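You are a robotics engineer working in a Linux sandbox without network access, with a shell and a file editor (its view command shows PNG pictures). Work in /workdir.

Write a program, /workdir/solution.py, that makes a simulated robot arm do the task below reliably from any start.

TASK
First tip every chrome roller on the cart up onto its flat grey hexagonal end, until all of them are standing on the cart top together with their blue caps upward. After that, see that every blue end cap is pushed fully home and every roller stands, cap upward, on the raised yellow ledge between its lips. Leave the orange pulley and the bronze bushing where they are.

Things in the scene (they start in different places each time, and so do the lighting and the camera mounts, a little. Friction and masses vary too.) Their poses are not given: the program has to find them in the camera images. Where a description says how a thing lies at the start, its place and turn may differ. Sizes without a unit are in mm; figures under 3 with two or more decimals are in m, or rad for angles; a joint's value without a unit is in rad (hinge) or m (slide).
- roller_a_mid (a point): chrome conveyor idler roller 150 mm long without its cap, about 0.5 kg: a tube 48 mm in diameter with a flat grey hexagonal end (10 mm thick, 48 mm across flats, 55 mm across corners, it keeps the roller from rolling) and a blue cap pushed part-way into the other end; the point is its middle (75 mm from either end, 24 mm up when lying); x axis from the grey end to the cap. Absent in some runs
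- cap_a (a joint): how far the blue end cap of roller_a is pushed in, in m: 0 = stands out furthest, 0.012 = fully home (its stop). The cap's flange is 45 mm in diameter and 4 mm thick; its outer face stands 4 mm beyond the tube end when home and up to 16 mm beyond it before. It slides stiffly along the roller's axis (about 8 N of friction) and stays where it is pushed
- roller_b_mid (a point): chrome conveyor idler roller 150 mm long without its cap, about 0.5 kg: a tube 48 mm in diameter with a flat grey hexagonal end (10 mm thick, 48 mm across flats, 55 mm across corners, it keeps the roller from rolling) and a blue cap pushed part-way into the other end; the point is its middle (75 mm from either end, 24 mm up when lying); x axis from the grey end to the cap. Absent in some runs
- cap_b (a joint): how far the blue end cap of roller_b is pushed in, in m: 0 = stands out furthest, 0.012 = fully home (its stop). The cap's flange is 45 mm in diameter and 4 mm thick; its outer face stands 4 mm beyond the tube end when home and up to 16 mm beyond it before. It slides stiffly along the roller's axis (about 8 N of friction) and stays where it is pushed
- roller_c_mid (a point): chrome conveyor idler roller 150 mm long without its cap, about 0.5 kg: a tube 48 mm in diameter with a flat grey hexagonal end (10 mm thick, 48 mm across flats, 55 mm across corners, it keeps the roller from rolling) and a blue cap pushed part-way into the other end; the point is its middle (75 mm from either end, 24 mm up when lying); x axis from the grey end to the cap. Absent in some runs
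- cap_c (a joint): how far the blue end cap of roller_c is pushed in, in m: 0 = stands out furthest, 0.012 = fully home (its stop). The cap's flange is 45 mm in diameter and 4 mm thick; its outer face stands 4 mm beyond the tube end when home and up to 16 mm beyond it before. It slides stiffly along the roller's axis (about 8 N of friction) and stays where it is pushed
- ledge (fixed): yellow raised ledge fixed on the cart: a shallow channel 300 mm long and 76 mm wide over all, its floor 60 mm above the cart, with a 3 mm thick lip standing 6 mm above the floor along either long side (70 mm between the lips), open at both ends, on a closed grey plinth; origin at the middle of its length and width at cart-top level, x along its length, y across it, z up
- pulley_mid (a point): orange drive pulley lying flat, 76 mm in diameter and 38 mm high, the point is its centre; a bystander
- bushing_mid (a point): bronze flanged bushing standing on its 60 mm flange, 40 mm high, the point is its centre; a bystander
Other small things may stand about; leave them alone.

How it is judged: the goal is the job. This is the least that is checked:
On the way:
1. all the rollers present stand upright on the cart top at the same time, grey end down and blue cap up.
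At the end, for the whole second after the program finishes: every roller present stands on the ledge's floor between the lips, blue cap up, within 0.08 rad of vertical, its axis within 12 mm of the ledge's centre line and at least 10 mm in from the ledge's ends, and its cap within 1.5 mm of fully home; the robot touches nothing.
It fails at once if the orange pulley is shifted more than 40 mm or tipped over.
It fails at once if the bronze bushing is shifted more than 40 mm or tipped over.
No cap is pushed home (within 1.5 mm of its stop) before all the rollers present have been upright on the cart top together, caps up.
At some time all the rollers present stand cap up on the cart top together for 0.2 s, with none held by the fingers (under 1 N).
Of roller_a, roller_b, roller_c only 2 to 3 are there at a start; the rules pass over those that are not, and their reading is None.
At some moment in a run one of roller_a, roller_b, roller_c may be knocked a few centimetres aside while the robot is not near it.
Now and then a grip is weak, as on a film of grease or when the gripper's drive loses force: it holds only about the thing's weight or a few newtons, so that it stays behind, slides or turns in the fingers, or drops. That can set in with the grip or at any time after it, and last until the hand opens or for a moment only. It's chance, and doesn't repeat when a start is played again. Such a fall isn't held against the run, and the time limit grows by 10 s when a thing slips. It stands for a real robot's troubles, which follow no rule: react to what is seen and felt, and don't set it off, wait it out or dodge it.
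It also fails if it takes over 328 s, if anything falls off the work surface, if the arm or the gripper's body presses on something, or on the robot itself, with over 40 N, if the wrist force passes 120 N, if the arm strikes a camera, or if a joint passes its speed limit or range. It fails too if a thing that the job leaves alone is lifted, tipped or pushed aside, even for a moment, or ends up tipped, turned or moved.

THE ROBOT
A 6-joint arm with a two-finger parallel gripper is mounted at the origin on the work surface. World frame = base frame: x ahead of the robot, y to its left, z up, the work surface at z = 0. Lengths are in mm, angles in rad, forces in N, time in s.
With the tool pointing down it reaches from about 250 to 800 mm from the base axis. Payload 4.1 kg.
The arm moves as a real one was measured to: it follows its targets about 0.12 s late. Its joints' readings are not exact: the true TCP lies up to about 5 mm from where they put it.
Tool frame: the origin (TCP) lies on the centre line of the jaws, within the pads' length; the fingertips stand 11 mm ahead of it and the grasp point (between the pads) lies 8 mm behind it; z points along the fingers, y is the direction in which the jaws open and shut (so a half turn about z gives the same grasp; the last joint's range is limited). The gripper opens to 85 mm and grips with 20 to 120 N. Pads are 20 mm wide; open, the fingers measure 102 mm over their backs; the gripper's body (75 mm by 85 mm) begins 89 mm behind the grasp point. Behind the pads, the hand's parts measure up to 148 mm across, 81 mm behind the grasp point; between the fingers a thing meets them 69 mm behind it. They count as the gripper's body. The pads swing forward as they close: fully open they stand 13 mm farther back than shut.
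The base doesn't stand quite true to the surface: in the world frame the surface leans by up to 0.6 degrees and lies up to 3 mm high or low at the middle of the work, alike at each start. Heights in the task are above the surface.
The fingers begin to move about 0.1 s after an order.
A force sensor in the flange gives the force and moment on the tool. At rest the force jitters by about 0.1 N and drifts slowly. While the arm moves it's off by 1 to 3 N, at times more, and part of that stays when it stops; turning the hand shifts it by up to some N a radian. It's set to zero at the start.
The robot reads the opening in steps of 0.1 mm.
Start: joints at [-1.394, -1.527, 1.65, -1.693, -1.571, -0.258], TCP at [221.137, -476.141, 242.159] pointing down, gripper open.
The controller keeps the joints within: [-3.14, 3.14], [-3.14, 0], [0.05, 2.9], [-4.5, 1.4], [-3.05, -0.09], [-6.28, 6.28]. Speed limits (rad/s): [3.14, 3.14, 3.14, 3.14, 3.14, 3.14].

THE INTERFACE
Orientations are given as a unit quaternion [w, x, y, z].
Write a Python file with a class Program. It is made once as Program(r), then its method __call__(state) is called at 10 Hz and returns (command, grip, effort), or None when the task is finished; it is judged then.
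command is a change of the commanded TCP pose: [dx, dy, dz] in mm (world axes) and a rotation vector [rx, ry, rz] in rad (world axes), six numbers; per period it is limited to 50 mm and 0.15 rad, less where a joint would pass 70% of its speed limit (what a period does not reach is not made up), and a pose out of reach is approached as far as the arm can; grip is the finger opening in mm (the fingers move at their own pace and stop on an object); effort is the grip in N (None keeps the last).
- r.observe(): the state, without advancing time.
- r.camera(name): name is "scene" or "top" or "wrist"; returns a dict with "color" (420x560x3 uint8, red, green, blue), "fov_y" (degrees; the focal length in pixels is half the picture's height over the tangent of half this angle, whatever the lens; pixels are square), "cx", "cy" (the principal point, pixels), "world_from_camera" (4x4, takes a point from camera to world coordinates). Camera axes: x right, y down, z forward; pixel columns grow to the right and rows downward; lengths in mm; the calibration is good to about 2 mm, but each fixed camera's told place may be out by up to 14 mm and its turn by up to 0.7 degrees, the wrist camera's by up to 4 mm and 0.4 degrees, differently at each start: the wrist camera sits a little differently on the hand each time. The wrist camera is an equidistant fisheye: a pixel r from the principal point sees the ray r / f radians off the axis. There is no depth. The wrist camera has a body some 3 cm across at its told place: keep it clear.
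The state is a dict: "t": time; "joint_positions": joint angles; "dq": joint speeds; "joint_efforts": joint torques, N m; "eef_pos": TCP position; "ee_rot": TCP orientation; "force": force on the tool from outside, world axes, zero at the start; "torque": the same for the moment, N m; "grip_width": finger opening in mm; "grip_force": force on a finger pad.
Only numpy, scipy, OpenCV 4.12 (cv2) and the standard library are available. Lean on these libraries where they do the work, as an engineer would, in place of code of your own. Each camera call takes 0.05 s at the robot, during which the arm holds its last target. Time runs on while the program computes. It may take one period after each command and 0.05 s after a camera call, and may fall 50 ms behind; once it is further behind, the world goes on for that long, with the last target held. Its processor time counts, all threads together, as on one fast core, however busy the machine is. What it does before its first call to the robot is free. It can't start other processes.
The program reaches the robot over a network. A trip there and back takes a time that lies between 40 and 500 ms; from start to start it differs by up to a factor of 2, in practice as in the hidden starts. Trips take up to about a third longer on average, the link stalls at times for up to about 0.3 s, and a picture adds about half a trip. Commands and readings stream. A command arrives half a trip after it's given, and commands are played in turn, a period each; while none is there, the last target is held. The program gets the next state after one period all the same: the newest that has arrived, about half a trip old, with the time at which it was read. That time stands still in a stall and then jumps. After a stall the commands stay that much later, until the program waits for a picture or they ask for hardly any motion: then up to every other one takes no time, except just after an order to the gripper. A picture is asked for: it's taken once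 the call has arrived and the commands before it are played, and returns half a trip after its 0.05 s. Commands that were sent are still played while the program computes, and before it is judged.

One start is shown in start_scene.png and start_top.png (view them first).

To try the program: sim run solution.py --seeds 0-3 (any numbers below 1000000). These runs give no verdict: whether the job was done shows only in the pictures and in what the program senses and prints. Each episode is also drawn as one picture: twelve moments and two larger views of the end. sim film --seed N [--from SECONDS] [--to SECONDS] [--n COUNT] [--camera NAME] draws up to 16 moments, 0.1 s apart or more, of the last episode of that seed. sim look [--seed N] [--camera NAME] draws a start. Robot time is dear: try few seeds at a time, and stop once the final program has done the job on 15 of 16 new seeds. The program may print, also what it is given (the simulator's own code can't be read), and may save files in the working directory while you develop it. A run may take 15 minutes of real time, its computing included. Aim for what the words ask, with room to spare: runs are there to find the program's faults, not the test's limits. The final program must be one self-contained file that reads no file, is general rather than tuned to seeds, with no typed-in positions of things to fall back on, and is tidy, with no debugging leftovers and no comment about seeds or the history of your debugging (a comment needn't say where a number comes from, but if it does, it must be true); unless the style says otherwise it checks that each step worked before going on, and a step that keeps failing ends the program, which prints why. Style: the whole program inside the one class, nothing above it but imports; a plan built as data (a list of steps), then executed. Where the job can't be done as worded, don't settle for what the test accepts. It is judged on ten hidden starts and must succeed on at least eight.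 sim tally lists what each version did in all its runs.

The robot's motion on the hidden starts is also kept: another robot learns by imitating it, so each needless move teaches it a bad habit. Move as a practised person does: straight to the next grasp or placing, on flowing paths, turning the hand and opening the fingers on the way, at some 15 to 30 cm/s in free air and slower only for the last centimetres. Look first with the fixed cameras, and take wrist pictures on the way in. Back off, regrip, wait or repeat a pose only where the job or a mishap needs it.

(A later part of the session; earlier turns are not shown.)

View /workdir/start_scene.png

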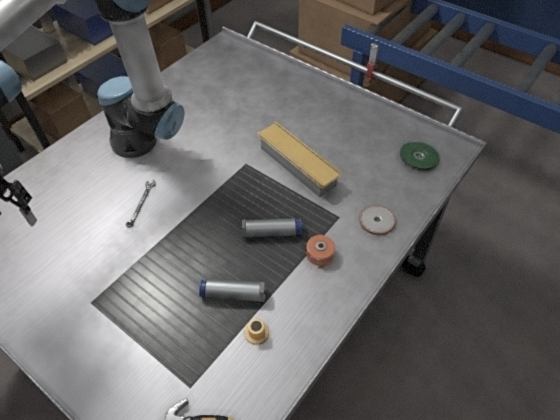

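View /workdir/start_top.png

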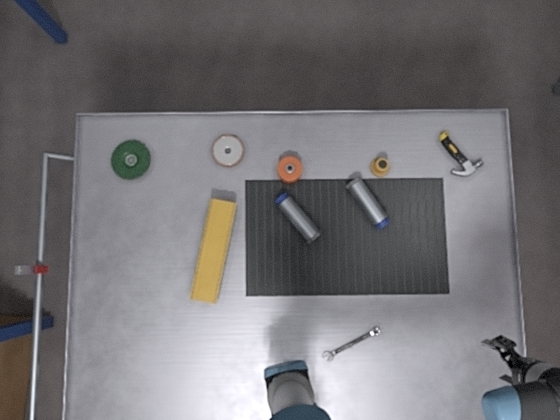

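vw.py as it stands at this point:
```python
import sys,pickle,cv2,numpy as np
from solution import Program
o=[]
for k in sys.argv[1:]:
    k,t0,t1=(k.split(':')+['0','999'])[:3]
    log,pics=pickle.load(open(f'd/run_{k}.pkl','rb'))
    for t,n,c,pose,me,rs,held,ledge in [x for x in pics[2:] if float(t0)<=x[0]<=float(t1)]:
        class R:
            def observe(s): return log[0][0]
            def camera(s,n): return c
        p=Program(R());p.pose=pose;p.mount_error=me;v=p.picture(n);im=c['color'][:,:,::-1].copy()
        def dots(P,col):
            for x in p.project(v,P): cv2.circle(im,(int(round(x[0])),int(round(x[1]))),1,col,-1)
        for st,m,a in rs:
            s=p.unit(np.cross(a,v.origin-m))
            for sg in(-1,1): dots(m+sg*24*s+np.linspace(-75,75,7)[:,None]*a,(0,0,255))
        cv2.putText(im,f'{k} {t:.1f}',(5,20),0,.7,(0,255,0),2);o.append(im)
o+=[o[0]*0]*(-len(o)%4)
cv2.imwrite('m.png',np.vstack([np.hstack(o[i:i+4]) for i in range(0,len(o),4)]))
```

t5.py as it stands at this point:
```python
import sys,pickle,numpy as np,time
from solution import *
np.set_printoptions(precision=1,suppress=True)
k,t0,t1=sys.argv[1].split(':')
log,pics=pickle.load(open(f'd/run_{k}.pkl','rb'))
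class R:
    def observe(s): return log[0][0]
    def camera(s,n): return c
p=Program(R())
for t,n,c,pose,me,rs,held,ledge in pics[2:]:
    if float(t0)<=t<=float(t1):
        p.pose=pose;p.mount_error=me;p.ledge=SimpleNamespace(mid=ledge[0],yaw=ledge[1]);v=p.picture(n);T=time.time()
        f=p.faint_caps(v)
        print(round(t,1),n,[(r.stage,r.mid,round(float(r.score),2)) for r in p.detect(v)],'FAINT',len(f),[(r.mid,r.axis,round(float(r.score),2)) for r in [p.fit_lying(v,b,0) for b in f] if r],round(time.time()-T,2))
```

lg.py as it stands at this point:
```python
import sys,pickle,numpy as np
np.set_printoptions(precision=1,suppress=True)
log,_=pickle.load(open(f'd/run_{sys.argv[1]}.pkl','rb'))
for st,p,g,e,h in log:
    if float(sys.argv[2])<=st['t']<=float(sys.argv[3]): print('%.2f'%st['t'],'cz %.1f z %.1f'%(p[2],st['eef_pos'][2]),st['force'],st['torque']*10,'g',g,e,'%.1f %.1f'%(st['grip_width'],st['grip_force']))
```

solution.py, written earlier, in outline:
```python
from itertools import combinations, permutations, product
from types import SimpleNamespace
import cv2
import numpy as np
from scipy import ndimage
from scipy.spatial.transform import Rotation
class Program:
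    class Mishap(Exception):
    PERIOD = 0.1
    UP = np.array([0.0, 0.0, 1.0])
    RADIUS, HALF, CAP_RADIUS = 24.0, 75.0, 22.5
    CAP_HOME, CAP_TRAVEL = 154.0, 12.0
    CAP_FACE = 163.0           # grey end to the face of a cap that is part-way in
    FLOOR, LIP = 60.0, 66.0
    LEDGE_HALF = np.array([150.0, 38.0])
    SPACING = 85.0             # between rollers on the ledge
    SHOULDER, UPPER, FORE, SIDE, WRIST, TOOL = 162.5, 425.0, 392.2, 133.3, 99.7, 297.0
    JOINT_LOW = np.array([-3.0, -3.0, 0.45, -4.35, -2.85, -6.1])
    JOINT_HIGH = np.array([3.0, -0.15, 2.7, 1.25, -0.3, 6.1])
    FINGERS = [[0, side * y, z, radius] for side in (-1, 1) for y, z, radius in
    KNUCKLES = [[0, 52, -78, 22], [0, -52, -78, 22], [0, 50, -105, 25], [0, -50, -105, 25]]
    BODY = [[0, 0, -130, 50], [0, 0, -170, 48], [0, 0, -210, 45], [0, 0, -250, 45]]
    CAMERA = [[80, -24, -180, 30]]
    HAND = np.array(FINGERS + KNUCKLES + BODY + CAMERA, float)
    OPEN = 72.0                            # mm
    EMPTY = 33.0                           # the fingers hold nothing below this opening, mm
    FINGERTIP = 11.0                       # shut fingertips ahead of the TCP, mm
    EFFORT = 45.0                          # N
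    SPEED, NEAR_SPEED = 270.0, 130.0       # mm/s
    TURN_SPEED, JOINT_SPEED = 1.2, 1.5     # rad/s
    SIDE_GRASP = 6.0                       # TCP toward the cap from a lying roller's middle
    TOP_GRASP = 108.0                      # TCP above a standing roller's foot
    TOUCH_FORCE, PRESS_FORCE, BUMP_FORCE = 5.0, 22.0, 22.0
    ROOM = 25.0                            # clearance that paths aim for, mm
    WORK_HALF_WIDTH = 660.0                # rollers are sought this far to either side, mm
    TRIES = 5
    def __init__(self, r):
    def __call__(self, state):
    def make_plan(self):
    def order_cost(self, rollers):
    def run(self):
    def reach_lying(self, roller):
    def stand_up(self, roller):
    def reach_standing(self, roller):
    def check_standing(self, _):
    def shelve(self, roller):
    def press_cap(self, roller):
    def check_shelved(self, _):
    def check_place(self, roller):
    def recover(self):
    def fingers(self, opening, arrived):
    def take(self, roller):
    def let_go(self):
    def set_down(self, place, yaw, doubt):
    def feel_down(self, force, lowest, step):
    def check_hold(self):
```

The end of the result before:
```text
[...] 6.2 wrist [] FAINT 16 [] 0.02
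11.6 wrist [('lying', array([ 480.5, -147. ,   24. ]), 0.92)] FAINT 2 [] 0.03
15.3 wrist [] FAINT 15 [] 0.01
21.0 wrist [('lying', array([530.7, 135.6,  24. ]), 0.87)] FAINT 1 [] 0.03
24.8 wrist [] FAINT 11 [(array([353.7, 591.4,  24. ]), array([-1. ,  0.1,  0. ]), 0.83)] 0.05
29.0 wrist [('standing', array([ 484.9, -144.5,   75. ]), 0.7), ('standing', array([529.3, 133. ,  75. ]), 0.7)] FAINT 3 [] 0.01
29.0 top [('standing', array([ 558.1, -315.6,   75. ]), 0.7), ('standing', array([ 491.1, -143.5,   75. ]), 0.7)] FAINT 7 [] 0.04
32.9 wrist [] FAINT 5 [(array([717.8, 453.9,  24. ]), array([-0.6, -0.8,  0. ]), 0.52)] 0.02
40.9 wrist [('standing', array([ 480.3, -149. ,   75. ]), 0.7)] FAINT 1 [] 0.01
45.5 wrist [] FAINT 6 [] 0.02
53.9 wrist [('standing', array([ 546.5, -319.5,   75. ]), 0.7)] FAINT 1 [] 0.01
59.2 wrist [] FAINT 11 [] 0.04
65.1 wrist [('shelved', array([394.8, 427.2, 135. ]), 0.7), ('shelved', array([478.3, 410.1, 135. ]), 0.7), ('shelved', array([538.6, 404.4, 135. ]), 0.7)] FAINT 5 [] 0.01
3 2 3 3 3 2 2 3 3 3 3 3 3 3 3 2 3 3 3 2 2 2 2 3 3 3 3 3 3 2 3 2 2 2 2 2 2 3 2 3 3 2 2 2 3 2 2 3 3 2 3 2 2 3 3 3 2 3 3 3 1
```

```bash
cd /workdir; cat solution.py tail.py > dev.py; sim run dev.py --seeds 2-3 > o1.txt;  sim run dev.py --seeds 5-8 >> o1.txt; grep -v -e 'mount' -e drawn o1.txt | cut -c1-170
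```

```text
seed 2: ran (66.24 s, 0.08 s of it while the program computed)
  peaks (forces smoothed over 0.04 s; joint_speed as a share of its limit): {'wrist_N': 67.21, 'joint_speed': 0.47}
  printed:
    2.3 sight lying [ 546.1 -316.9   24. ] [-8.5 -5.2  0. ] 9.9 [-69.   40.1]
    6.2 byfoot slide -3.0 tilt 0.04
    8.3 feel 5.0 from 91.0 to 77.9 in 1.3s [-6.5 -4.3 30.5] [ 546.1 -316.9] [-103.4  -49.9]
    11.3 sight lying [ 480.6 -146.9   24. ] [-0. -1. -0.] 1.7 [-119.5   31.5]
    14.9 byfoot slide -0.2 tilt 0.04
    17.1 feel 5.0 from 91.0 to 77.8 in 1.4s [-14.9   0.8  50.3] [ 480.6 -146.9] [-119.   -58.5]
    20.6 sight lying [531.2 135.2  24. ] [-2.5 -1.9 -0. ] 3.8 [-123.    40.1]
    24.4 byfoot slide 1.0 tilt -0.02
    26.2 feel 5.0 from 91.0 to 81.0 in 1.2s [-8.7 -2.1 21.1] [531.2 135.2] [-122.5  -49.9]
    28.3 sight standing [529.7 133.4  75. ] [-1.5 -1.9  0. ] 2.4 [-152.5    0. ]
    32.0 bycap slide -2.2 tilt 0.00
    32.0 ledge [0.9 4.9 0. ] 0.75
    34.4 feel 5.0 from 181.0 to 170.8 in 1.1s [-9.4 -7.  27.2] [395.4 430.4] [-190.9    0. ]
    37.6 feel 22.0 from 248.0 to 228.9 in 2.0s [-8.5 -3.4 37.4] [395.4 430.4] [-190.9    0. ]
    40.4 sight standing [ 480.7 -148.7   75. ] [ 0.  -1.8  0. ] 1.8 [-209.    0.]
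    44.8 bycap slide -3.2 tilt 0.00
    44.8 ledge [-0.2 -1.   0. ] -0.50
    47.1 feel 5.0 from 181.0 to 173.4 in 1.0s [-10.8  -5.1  25.6] [474.8 414.1] [-191.4    0. ]
    50.5 feel 22.0 from 248.0 to 229.1 in 2.1s [-8.3 -2.2 33.7] [474.8 414.1] [-191.4    0. ]
    53.8 sight standing [ 546.3 -319.2   75. ] [ 0.2 -2.3  0. ] 2.3 [-193.4    0. ]
    58.7 bycap slide -2.8 tilt 0.00
    58.7 ledge [-0.2 -1.   0. ] 0.25
    60.7 feel 5.0 from 181.0 to 174.4 in 0.8s [-8.5 -2.9 14.6] [553.  397.6] [-191.2    0. ]
    63.8 feel 22.0 from 248.0 to 229.2 in 1.9s [-7.6 -2.6 31.8] [553.  397.6] [-191.2    0. ]
    64.7 place [-78.5   0.5]
    64.7 place [ 2.9 -0.4]
    64.7 place [113.5  -2.4]
    Done: 3 rollers stand on the ledge with their caps home.
    log 4509
seed 3: ran (79.73 s, 0.07 s of it while the program computed)
  peaks (forces smoothed over 0.04 s; joint_speed as a share of its limit): {'wrist_N': 41.91, 'joint_speed': 0.47}
  printed:
    2.8 sight lying [ 592.5 -280.1   24. ] [ 2.7 10.9  0. ] 12.5 [70.5 40.1]
    6.5 byfoot slide -3.1 tilt -0.02
    8.0 feel 5.0 from 91.0 to 83.8 in 0.8s [-5.6  0.6  9.3] [ 572.5 -320.1] [ 69.5 -49.9]
    9.7 sight lying [ 512.7 -175.2   24. ] [-1.7 -2.5  0. ] 3.0 [ 52.  -14.3]
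    13.4 bycap slide -5.0 tilt 0.01
    15.0 feel 5.0 from 91.0 to 84.2 in 0.8s [-5.9  3.8 17. ] [ 512.7 -175.2] [52.  49.9]
    17.9 sight lying [595.   66.6  24. ] [-0.7 -3.1  0. ] 3.9 [ 90.  -14.3]
    21.5 bycap slide -2.9 tilt -0.01
    23.5 feel 5.0 from 91.0 to 77.4 in 1.3s [-11.5  -4.3  29.4] [595.   66.6] [89.5 49.9]
    25.4 sight standing [594.8  64.   75. ] [-0.2 -2.7  0. ] 2.7 [59.5  0. ]
    28.7 bycap slide 3.0 tilt 0.00
    28.7 ledge [3.9 2.7 0. ] 0.50
    30.9 feel 5.0 from 181.0 to 170.7 in 1.0s [-7.3 -2.5 17.5] [611.8 267. ] [2.6 0. ]
    33.9 feel 22.0 from 248.0 to 228.2 in 1.8s [-6.9 -0.4 32.4] [611.8 267. ] [2.6 0. ]
    36.2 sight standing [ 516.4 -171.2   75. ] [3.7 4.  0. ] 5.4 [22.  0.]
    39.9 bycap slide 3.3 tilt 0.00
    39.9 ledge [-0.   0.5  0. ] 0.00
    41.9 feel 5.0 from 181.0 to 172.3 in 0.9s [-8.8 -3.6 23.8] [531.9 263.8] [2.6 0. ]
    45.0 feel 22.0 from 248.0 to 227.7 in 1.9s [-8.1 -1.2 39. ] [531.9 263.8] [2.6 0. ]
    47.7 sight standing [ 571.2 -323.1   75. ] [-1.2 -3.   0. ] 3.3 [-20.5   0. ]
    52.1 bycap slide -0.1 tilt 0.00
    52.1 ledge [0. 0. 0.] 0.00
    54.1 feel 5.0 from 181.0 to 172.4 in 0.9s [-11.   -4.5  31.2] [452.  260.1] [2.6 0. ]
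    57.0 feel 22.0 from 248.0 to 227.3 in 1.8s [-7.7 -2.  41.8] [452.  260.1] [2.6 0. ]
    57.9 s, check_shelved: a roller is not seen standing on the ledge
    58.5 renew True [('lying', array([598.9, 401.8,  24. ])), ('done', array([452. , 260.1, 135. ])), ('done', array([532.5, 265. , 135. ]))]
    60.6 sight lying [600.7 394.6  24. ] [ 1.9 -7.2  0. ] 8.1 [ 97.5 -14.3]
    64.9 bycap slide 1.5 tilt -0.13
    66.7 feel 5.0 from 89.5 to 84.7 in 0.7s [-6.3 -2.7  9. ] [489.7 439.7] [29.2 42.4]
    68.7 sight standing [475.  430.9  75. ] [-14.7  -8.8   0. ] 17.1 [-0.8  0. ]
    71.8 bycap slide 7.6 tilt 0.00
    71.8 ledge [ 0.3 -3.5  0. ] 1.75
    74.4 feel 5.0 from 181.0 to 167.4 in 1.2s [-8.8 -2.  21.2] [612.9 266.6] [4.4 0. ]
    77.3 feel 22.0 from 248.0 to 228.3 in 1.7s [-6.1 -1.3 30.5] [612.9 266.6] [4.4 0. ]
    78.3 place [88.1  0.4]
    78.3 place [-77.2   4.7]
    78.3 place [5.7 2.1]
    Done: 3 rollers stand on the ledge with their caps home.
    log 5719
2 run
seed 5: ran (42.27 s)
  peaks (forces smoothed over 0.04 s; joint_speed as a share of its limit): {'wrist_N': 43.59, 'joint_speed': 0.47}
  printed:
    2.5 sight lying [ 574.6 -182.5   24. ] [ 5.6 -6.6  0. ] 9.3 [ 38.  -14.3]
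    6.2 bycap slide -3.9 tilt -0.01
    8.2 feel 5.0 from 91.0 to 77.0 in 1.3s [-10.7  -6.7  17.5] [ 534.6 -162.5] [38.5 49.9]
    11.5 sight lying [564.5  15.7  24. ] [0.1 5.6 0. ] 6.3 [-59.5  40.1]
    15.1 byfoot slide -3.0 tilt 0.02
    17.2 feel 5.0 from 91.0 to 79.3 in 1.3s [  2.6 -11.7  38.4] [564.5  15.7] [-59.  -49.9]
    19.3 sight standing [568.   12.3  75. ] [ 3.5 -3.4  0. ] 4.9 [-29.   0.]
    22.4 bycap slide -4.3 tilt 0.00
    22.4 ledge [-3.4  5.4  0. ] 0.25
    24.5 feel 5.0 from 181.0 to 170.9 in 1.0s [-7.4 -4.6 19.3] [545.4 292.9] [-6.3  0. ]
    27.5 feel 22.0 from 248.0 to 228.1 in 1.8s [-7.  -4.3 36.7] [545.4 292.9] [-6.3  0. ]
    29.8 sight standing [ 536.2 -162.8   75. ] [ 1.6 -0.3  0. ] 1.7 [8.5 0. ]
    33.8 bycap slide -7.5 tilt 0.00
    33.8 ledge [0. 0. 0.] 0.50
    36.3 feel 5.0 from 188.5 to 172.2 in 1.5s [-8.1 -6.5 26.1] [464. 302.] [-5.8  0. ]
    39.9 feel 22.0 from 248.0 to 227.8 in 2.4s [-7.7 -4.7 40.7] [464. 302.] [-5.8  0. ]
    40.7 place [ 2.8 -2.9]
    40.7 place [84.1 -2.2]
    Done: 2 rollers stand on the ledge with their caps home.
    log 4078
seed 6: ran (41.66 s)
  peaks (forces smoothed over 0.04 s; joint_speed as a share of its limit): {'wrist_N': 30.77, 'joint_speed': 0.46}
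  printed:
    2.3 sight lying [ 508.4 -206.3   24. ] [2.5 5.9 0. ] 6.4 [-33.  -14.3]
    6.2 bycap slide -2.0 tilt -0.02
    7.8 feel 5.0 from 91.0 to 83.2 in 0.9s [-2.6 -0.8 11.4] [ 508.4 -206.3] [-67.4  49.9]
    10.2 sight lying [474.5 128.   24. ] [ 5.  -1.5  0. ] 8.5 [-34.5  40.1]
    14.0 byfoot slide -3.1 tilt 0.02
    16.1 feel 5.0 from 91.0 to 81.6 in 1.2s [-4.  -5.2 32.6] [474.5 128. ] [-37.  -49.9]
    18.2 sight standing [477.2 123.8  75. ] [ 2.8 -4.3  0. ] 5.1 [-7.  0.]
    21.6 bycap slide 5.2 tilt 0.00
    21.6 ledge [4.1 1.8 0. ] -0.25
    23.9 feel 5.0 from 181.0 to 171.1 in 1.0s [-10.8  -2.3  19.1] [657.8 300.3] [-3.4  0. ]
    27.1 feel 22.0 from 248.0 to 228.8 in 2.0s [-9.9 -2.1 30.5] [657.8 300.3] [-3.4  0. ]
    29.6 sight standing [ 520.6 -156.7   75. ] [12.2 49.5  0. ] 51.0 [22.6  0. ]
    30.4 sight standing [ 520.6 -156.5   75. ] [0.  0.2 0. ] 0.2 [22.6  0. ]
    34.3 bycap slide -1.0 tilt 0.00
    34.3 ledge [0. 0. 0.] -0.25
    36.4 feel 5.0 from 181.0 to 172.9 in 0.9s [-10.3  -3.5  16.8] [578.9 304.9] [-3.7  0. ]
    39.4 feel 22.0 from 248.0 to 228.5 in 1.8s [-10.7  -2.   32.7] [578.9 304.9] [-3.7  0. ]
    40.2 place [ 4.4 -2.3]
    40.2 place [85.8 -0.1]
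    Done: 2 rollers stand on the ledge with their caps home.
    log 6440
seed 7: ran (64.27 s, 0.06 s of it while the program computed)
  peaks (forces smoothed over 0.04 s; joint_speed as a share of its limit): {'wrist_N': 34.45, 'joint_speed': 0.44}
  printed:
    0.0 cpu 0.26
    1.8 sight lying [ 424.1 -335.6   24. ] [-2.5 -3.5  0. ] 4.3 [  1.5 -14.3]
    5.5 bycap slide -0.5 tilt -0.01
    7.6 feel 5.0 from 91.0 to 77.8 in 1.3s [-7.8  5.9 22.1] [ 424.1 -335.6] [ 1.5 49.9]
    10.0 sight lying [ 640.6 -183.8   24. ] [-8.7 17.5  0. ] 35.2 [12.5 40.1]
    10.8 sight lying [ 640.4 -184.    24. ] [-0.3 -0.3  0. ] 0.4 [24.5 40.1]
    14.7 byfoot slide 0.0 tilt -0.02
    16.6 feel 5.0 from 91.0 to 83.6 in 0.9s [-8.8  4.7 20. ] [ 600.4 -104. ] [ 58.9 -49.9]
    18.4 sight lying [469.2 142.8  24. ] [5.1 3.3 0. ] 9.4 [ 27.5 -14.3]
    22.2 bycap slide -1.9 tilt -0.01
    24.1 feel 5.0 from 91.0 to 80.1 in 1.1s [-11.4  -1.6  17.1] [469.2 142.8] [64.4 49.9]
    26.1 sight standing [468.2 142.3  75. ] [-1.1 -0.5  0. ] 1.2 [34.4  0. ]
    29.6 bycap slide 4.3 tilt 0.00
    29.6 ledge [6.8 6.2 0. ] 0.00
    31.8 feel 5.0 from 181.0 to 171.9 in 1.0s [-6.5 -1.2 16.3] [677.6 375.5] [-7.3  0. ]
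    34.9 feel 22.0 from 248.0 to 229.6 in 1.9s [-7.   0.5 27.4] [677.6 375.5] [-7.3  0. ]
    37.3 sight standing [ 559.9 -126.8   75. ] [-40.4 -22.7   0. ] 46.4 [-31.1   0. ]
    38.0 sight standing [ 558.3 -127.3   75. ] [-1.6 -0.5  0. ] 1.7 [-31.1   0. ]
    42.1 bycap slide 0.7 tilt 0.00
    42.1 ledge [0.1 1.  0. ] -0.75
    44.5 feel 5.0 from 181.0 to 173.4 in 1.2s [-4.6  0.2  7.3] [599.4 386.5] [-8.1  0. ]
    48.5 feel 22.0 from 248.0 to 229.3 in 2.4s [-6.4  0.2 30.6] [599.4 386.5] [-8.1  0. ]
    51.8 sight standing [ 428.5 -334.9   75. ] [4.4 0.6 0. ] 4.4 [-28.5   0. ]
    56.6 bycap slide 0.4 tilt 0.00
    56.6 ledge [0.1 1.  0. ] 0.25
    58.7 feel 5.0 from 181.0 to 175.0 in 0.8s [-6.2 -2.4 19.9] [518.3 398.7] [-7.8  0. ]
    61.9 feel 22.0 from 248.0 to 229.0 in 2.0s [-6.4 -0.4 35. ] [518.3 398.7] [-7.8  0. ]
    62.8 place [ 4.3 -2.2]
    62.8 place [-80.1  -2. ]
    62.8 place [86.9 -2.7]
    Done: 3 rollers stand on the ledge with their caps home.
    log 2147
seed 8: ran (37.79 s, 0.13 s of it while the program computed)
  peaks (forces smoothed over 0.04 s; joint_speed as a share of its limit): {'wrist_N': 34.71, 'joint_speed': 0.48}
  printed:
    0.0 cpu 0.25
    2.1 sight lying [ 521.6 -303.6   24. ] [3.8 4.9 0. ] 6.9 [-51.   40.1]
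    6.5 byfoot slide -3.1 tilt -0.02
    8.5 feel 5.0 from 91.0 to 77.3 in 1.3s [-10.3   6.1  26.1] [ 501.6 -323.6] [-119.3  -49.9]
    11.4 sight lying [ 630.9 -249.1   24. ] [-0.2  0.6  0. ] 1.3 [-60.5  40.1]
    15.6 byfoot slide -2.0 tilt -0.02
    17.5 feel 5.0 from 91.0 to 79.4 in 1.2s [12.2  5.1 33.5] [ 470.9 -169.1] [  7.8 -49.9]
    19.7 s, reach_lying: the roller is not where it was
    20.9 renew False [('standing', array([ 470.9, -169.1,   75. ])), ('standing', array([ 501.6, -323.6,   75. ])), ('lying', array([565. ,  96.8,  24. ]))]
    24.2 renew True [('standing', array([ 470.9, -169.1,   75. ])), ('standing', array([ 501.6, -323.6,   75. ])), ('lying', array([575.2, 163.7,  24. ]))]
    27.7 s, reach_lying: the roller is not where it was
    29.4 renew True [('standing', array([ 470.9, -169.1,   75. ])), ('standing', array([ 501.6, -323.6,   75. ])), ('lying', array([575.2, 163.7,  24. ]))]
    30.6 s, reach_lying: the roller is not where it was
    32.2 renew True [('standing', array([ 470.9, -169.1,   75. ])), ('standing', array([ 501.6, -323.6,   75. ])), ('lying', array([575.2, 163.7,  24. ]))]
    33.5 s, reach_lying: the roller is not where it was
    35.0 renew True [('standing', array([ 470.9, -169.1,   75. ])), ('standing', array([ 501.6, -323.6,   75. ])), ('lying', array([575.2, 163.7,  24. ]))]
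    36.3 s, reach_lying: the roller is not where it was
    Giving up: reach_lying failed 5 times
    log 6259
4 run
```

```bash
cd /workdir; python3 vw.py 6259:19:31 5719:60:72; python3 t5.py 6259:19:31; python3 lg.py 4509 16.7 17.6; python3 lg.py 5719 61.6 65 | cut -c1-100 | awk 'NR%3==0'
```

View /workdir/m.png

```text
19.7 wrist [] FAINT 11 [] 0.08
20.9 wrist [] FAINT 10 [(array([321.7, 359. ,  61.8]), array([ 0.4, -0.8, -0.5]), 0.58)] 0.1
20.9 top [('standing', array([ 500.8, -327.9,   75. ]), 0.7)] FAINT 13 [] 0.06
24.2 top [('lying', array([571.5, 158.5,  24. ]), 0.86), ('standing', array([ 502., -328.,   75.]), 0.7), ('standing', array([ 469.3, -172.6,   75. ]), 0.7)] FAINT 9 [] 0.04
27.7 wrist [] FAINT 9 [] 0.04
29.4 wrist [('lying', array([568.1, 164.4,  24. ]), 0.8), ('standing', array([ 471.7, -167.8,   75. ]), 0.7)] FAINT 8 [] 0.07
29.4 top [('standing', array([ 500.8, -329.3,   75. ]), 0.7)] FAINT 10 [] 0.03
30.6 wrist [] FAINT 9 [] 0.05
16.70 cz 76.0 z 80.1 [-1.6 -1.4 -5.9] [-22.1  12.    0.4] g 20.0 45.0 44.7 46.6
16.79 cz 74.5 z 78.7 [-1.6 -2.1 -6.4] [-22.1  11.7   0.4] g 20.0 45.0 44.7 46.6
16.79 cz 74.2 z 78.7 [-1.6 -2.1 -6.4] [-22.1  11.7   0.4] g 20.0 45.0 44.7 46.6
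17.00 cz 78.1 z 77.8 [-11.7   0.   37.3] [ 78.2 -25.2  25.9] g 20.0 45.0 44.7 48.6
17.10 cz 78.1 z 77.6 [-14.9   0.8  50.3] [107.5 -36.1  32.9] g 72.0 45.0 44.7 49.3
17.19 cz 78.1 z 77.4 [-18.5   0.6  63.8] [138.1 -47.1  40.6] g 72.0 45.0 44.7 49.9
17.30 cz 78.1 z 77.8 [-6.6  3.4 34.2] [ 75.  -30.4  15.7] g 72.0 45.0 44.7 48.1
17.40 cz 78.1 z 78.2 [-1.8 -1.7 -2.2] [-12.7   5.4  -0.6] g 72.0 45.0 46.2 26.1
17.50 cz 79.6 z 78.1 [-1.3 -1.7 -2.8] [-12.5   6.6   0.5] g 72.0 45.0 60.7 0.0
17.60 cz 84.2 z 78.1 [-1.3 -1.6 -2.5] [-12.6   6.4   0.2] g 72.0 45.0 71.8 0.0
61.83 cz 24.0 z 35.6 [-2.3 -1.9 -0.3] [11.   1.9  0.1] g 72.0 45.0 72.0 0.0
62.13 cz 24.0 z 24.2 [-3.  -3.1 -0.4] [10.6  1.7 -0.2] g 20.0 45.0 66.1 0.0
62.43 cz 35.7 z 24.5 [-2.4 -1.6  2. ] [8.6 0.7 0.8] g 20.0 45.0 45.1 48.5
62.73 cz 96.9 z 42.4 [-2.7 -2.1 -7.5] [22.3  3.3 -0.1] g 20.0 45.0 45.1 47.8
63.02 cz 129.2 z 99.3 [-4.5 -1.4 -4.9] [19.3  1.5  0.4] g 20.0 45.0 45.1 47.8
63.33 cz 146.7 z 129.9 [-2.3 -2.6 -5.8] [13.7 -0.9  0.2] g 20.0 45.0 45.1 47.8
63.63 cz 163.8 z 147.9 [-3.1 -0.8 -6.3] [ 4.9 -1.6  0.2] g 20.0 45.0 45.1 47.7
63.93 cz 168.3 z 164.2 [-2.8 -0.9 -5.3] [-3.5  1.9  0.3] g 20.0 45.0 45.1 47.7
64.23 cz 160.6 z 166.1 [-2.  -1.7 -7.5] [-9.2  7.9  0.1] g 20.0 45.0 45.1 47.8
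64.53 cz 153.3 z 158.2 [-2.  -1.3 -6.4] [-12.   14.2   0.1] g 20.0 45.0 45.1 47.8
64.83 cz 150.5 z 151.1 [-3.4 -0.6 -6.8] [-12.   20.3   0.7] g 20.0 45.0 45.1 47.9
```

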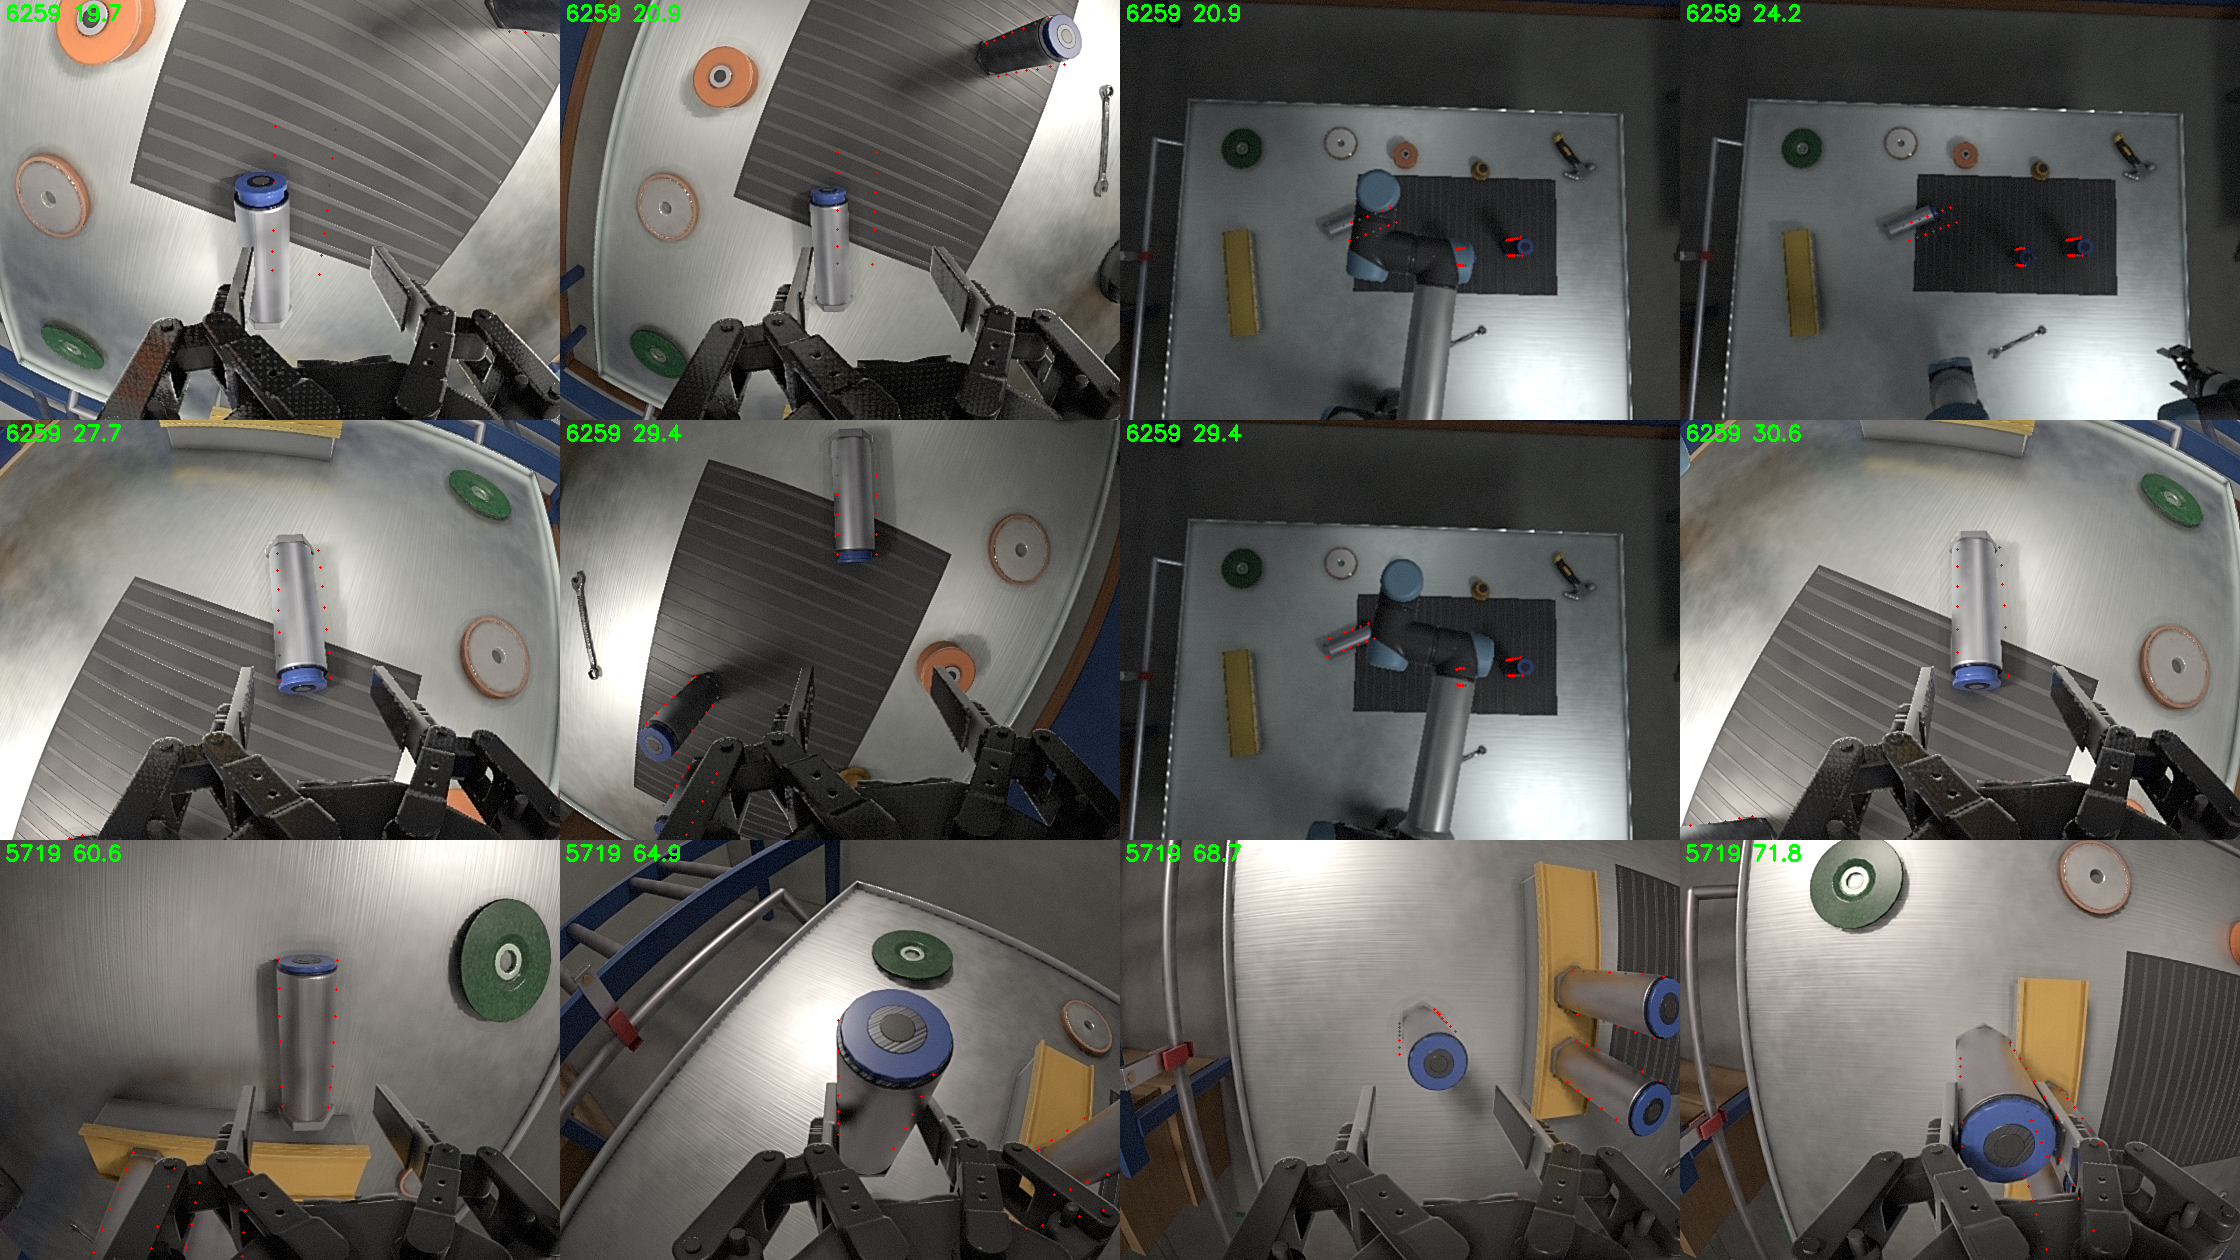

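```bash
cd /workdir; cat > t6.py <<'E'
import sys,pickle,numpy as np,glob
from solution import *
def parts(self,view,caps,axes):
    across = self.unit(np.cross(axes, view.origin - caps))
    lengthwise = np.linspace(-140, -18, 15)[:, None, None]
    sideways = np.linspace(-30, 30, 21)[:, None]
    light = self.sample(view, view.light, caps[:, None, None] + lengthwise * axes[:, None, None]+ sideways * across[:, None, None])
    slope = np.diff(light, axis=2)
    stripes = np.abs(np.tanh(slope / 0.12).mean(axis=1)).mean(axis=1)
    rims = np.maximum(light[..., 2:5].min(axis=2), light[..., -5:-2].min(axis=2))
    ridge = np.tanh((light[..., 7:14].mean(axis=2) - rims) / 0.2).mean(axis=1)
    e=np.abs(np.tanh(slope/0.1).reshape(len(axes),3,5,-1).mean(2))
    sides=np.minimum(e[...,:4].max(2),e[...,-4:].max(2)).mean(1)
    st2=np.abs(np.tanh(slope / 0.05).mean(axis=1)).mean(axis=1)
    r2=np.tanh((light[..., 6:15].max(axis=2) - np.maximum(light[..., 1:5].min(axis=2), light[..., -5:-1].min(axis=2))) / 0.2).mean(axis=1)
    return [stripes+.4*ridge, .5*st2+.5*sides+.2*ridge, .6*st2+.3*sides+.3*r2]
rows=[]
for f in sorted(glob.glob('d/run_*')):
    log,pics=pickle.load(open(f,'rb'))
    class R:
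        def observe(s): return log[0][0]
        def camera(s,n): return c
    p=Program(R())
    for i,(t,n,c,pose,me,rs,held,ledge) in enumerate(pics[:-1]):
        if held or n=='scene' or i==1: continue
        p.pose=pose;p.mount_error=me;v=p.picture(n)
        for st,m,a in (pics[2][5] if i==0 else rs):
            if st!='lying': continue
            for b in v.caps:
                cap=p.locate(v,b.centre,30)-6*p.UP
                if np.linalg.norm(cap-m-82*a)<75 and 30<p.footprint(v,b,24)[1]<70:
                    d=np.arange(-180,180,1.5);ax=p.heading(np.arctan2(a[1],a[0])+np.radians(d));S=parts(p,v,np.tile(cap,(len(d),1)),ax)
                    r=[(s[abs(d)<14].max(),s[abs(d)>20].max(),d[s.argmax()]) for s in S];rows.append(r)
                    if r[0][0]<.8: print(f[6:10],round(t,1),n,' | '.join('%.2f %.2f %5.1f'%x for x in r))
r=np.array(rows);print(len(r),r[:,:,0].min(0),np.percentile(r[:,:,1],[50,95],axis=0),np.sort(r[:,:,0]-r[:,:,1],0)[:5])
E
python3 t6.py
```

```text
2147 1.8 wrist 0.73 0.31  -9.0 | 0.85 0.65 -12.0 | 0.95 0.85 -18.0
2147 1.8 wrist 0.80 0.31   0.0 | 0.97 0.64   0.0 | 0.98 0.64   0.0
2147 10.0 wrist 0.10 0.37 -94.5 | 0.18 0.38 -97.5 | 0.28 0.75 -105.0
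2147 10.8 wrist 0.61 0.50  -9.0 | 0.58 0.42  -7.5 | 0.70 0.49   3.0
2936 10.1 wrist 0.27 0.48  45.0 | 0.44 0.47 118.5 | 0.55 0.57  46.5
2936 18.6 wrist 0.76 0.31   1.5 | 0.88 0.64   1.5 | 0.89 0.67   0.0
4509 0.0 top 0.73 0.07   0.0 | 0.82 0.13  -1.5 | 0.83 0.21  -1.5
4509 2.3 wrist 0.29 0.44 -118.5 | 0.47 0.65  69.0 | 0.59 0.70  69.0
4509 20.6 wrist 0.73 0.19   1.5 | 0.77 0.28   1.5 | 0.85 0.36   1.5
5408 2.1 wrist 0.62 0.32  -1.5 | 0.82 0.34  -1.5 | 0.90 0.40   0.0
5719 9.7 wrist 0.77 0.35   0.0 | 0.85 0.60   0.0 | 0.88 0.67   0.0
5719 60.6 wrist 0.70 0.12   0.0 | 0.87 0.23   0.0 | 0.91 0.32   0.0
6259 2.1 wrist 0.78 0.34   6.0 | 0.83 0.48   7.5 | 0.92 0.61   9.0
6259 19.7 wrist 0.31 0.30   0.0 | 0.51 0.49   1.5 | 0.63 0.60   1.5
6259 20.9 wrist 0.49 0.36   1.5 | 0.61 0.59   1.5 | 0.70 0.68   1.5
6259 27.7 wrist 0.37 0.28   3.0 | 0.59 0.45   1.5 | 0.64 0.57   1.5
6259 29.4 wrist 0.75 0.32   3.0 | 0.83 0.64   3.0 | 0.85 0.68   3.0
6259 30.6 wrist 0.42 0.30   1.5 | 0.60 0.50   1.5 | 0.64 0.60  -1.5
6259 32.2 wrist 0.78 0.39   0.0 | 0.87 0.67   0.0 | 0.89 0.73   0.0
6259 33.5 wrist 0.42 0.28   1.5 | 0.59 0.51   1.5 | 0.65 0.60   0.0
6259 35.0 wrist 0.78 0.32   1.5 | 0.84 0.60   1.5 | 0.88 0.70   0.0
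6440 10.2 wrist 0.74 0.20  -1.5 | 0.92 0.27  -1.5 | 0.92 0.35  -1.5
73 [0.09561528 0.17579395 0.27562296] [[0.28455332 0.43638688 0.52542305]
 [0.47577679 0.66007591 0.75372139]] [[-0.27653386 -0.20873952 -0.47827649]
 [-0.2142944  -0.1883074  -0.11026704]
 [-0.14553124 -0.03927982 -0.01785147]
 [ 0.00250286  0.01305145  0.02321559]
 [ 0.08631018  0.01755118  0.03129005]]
```

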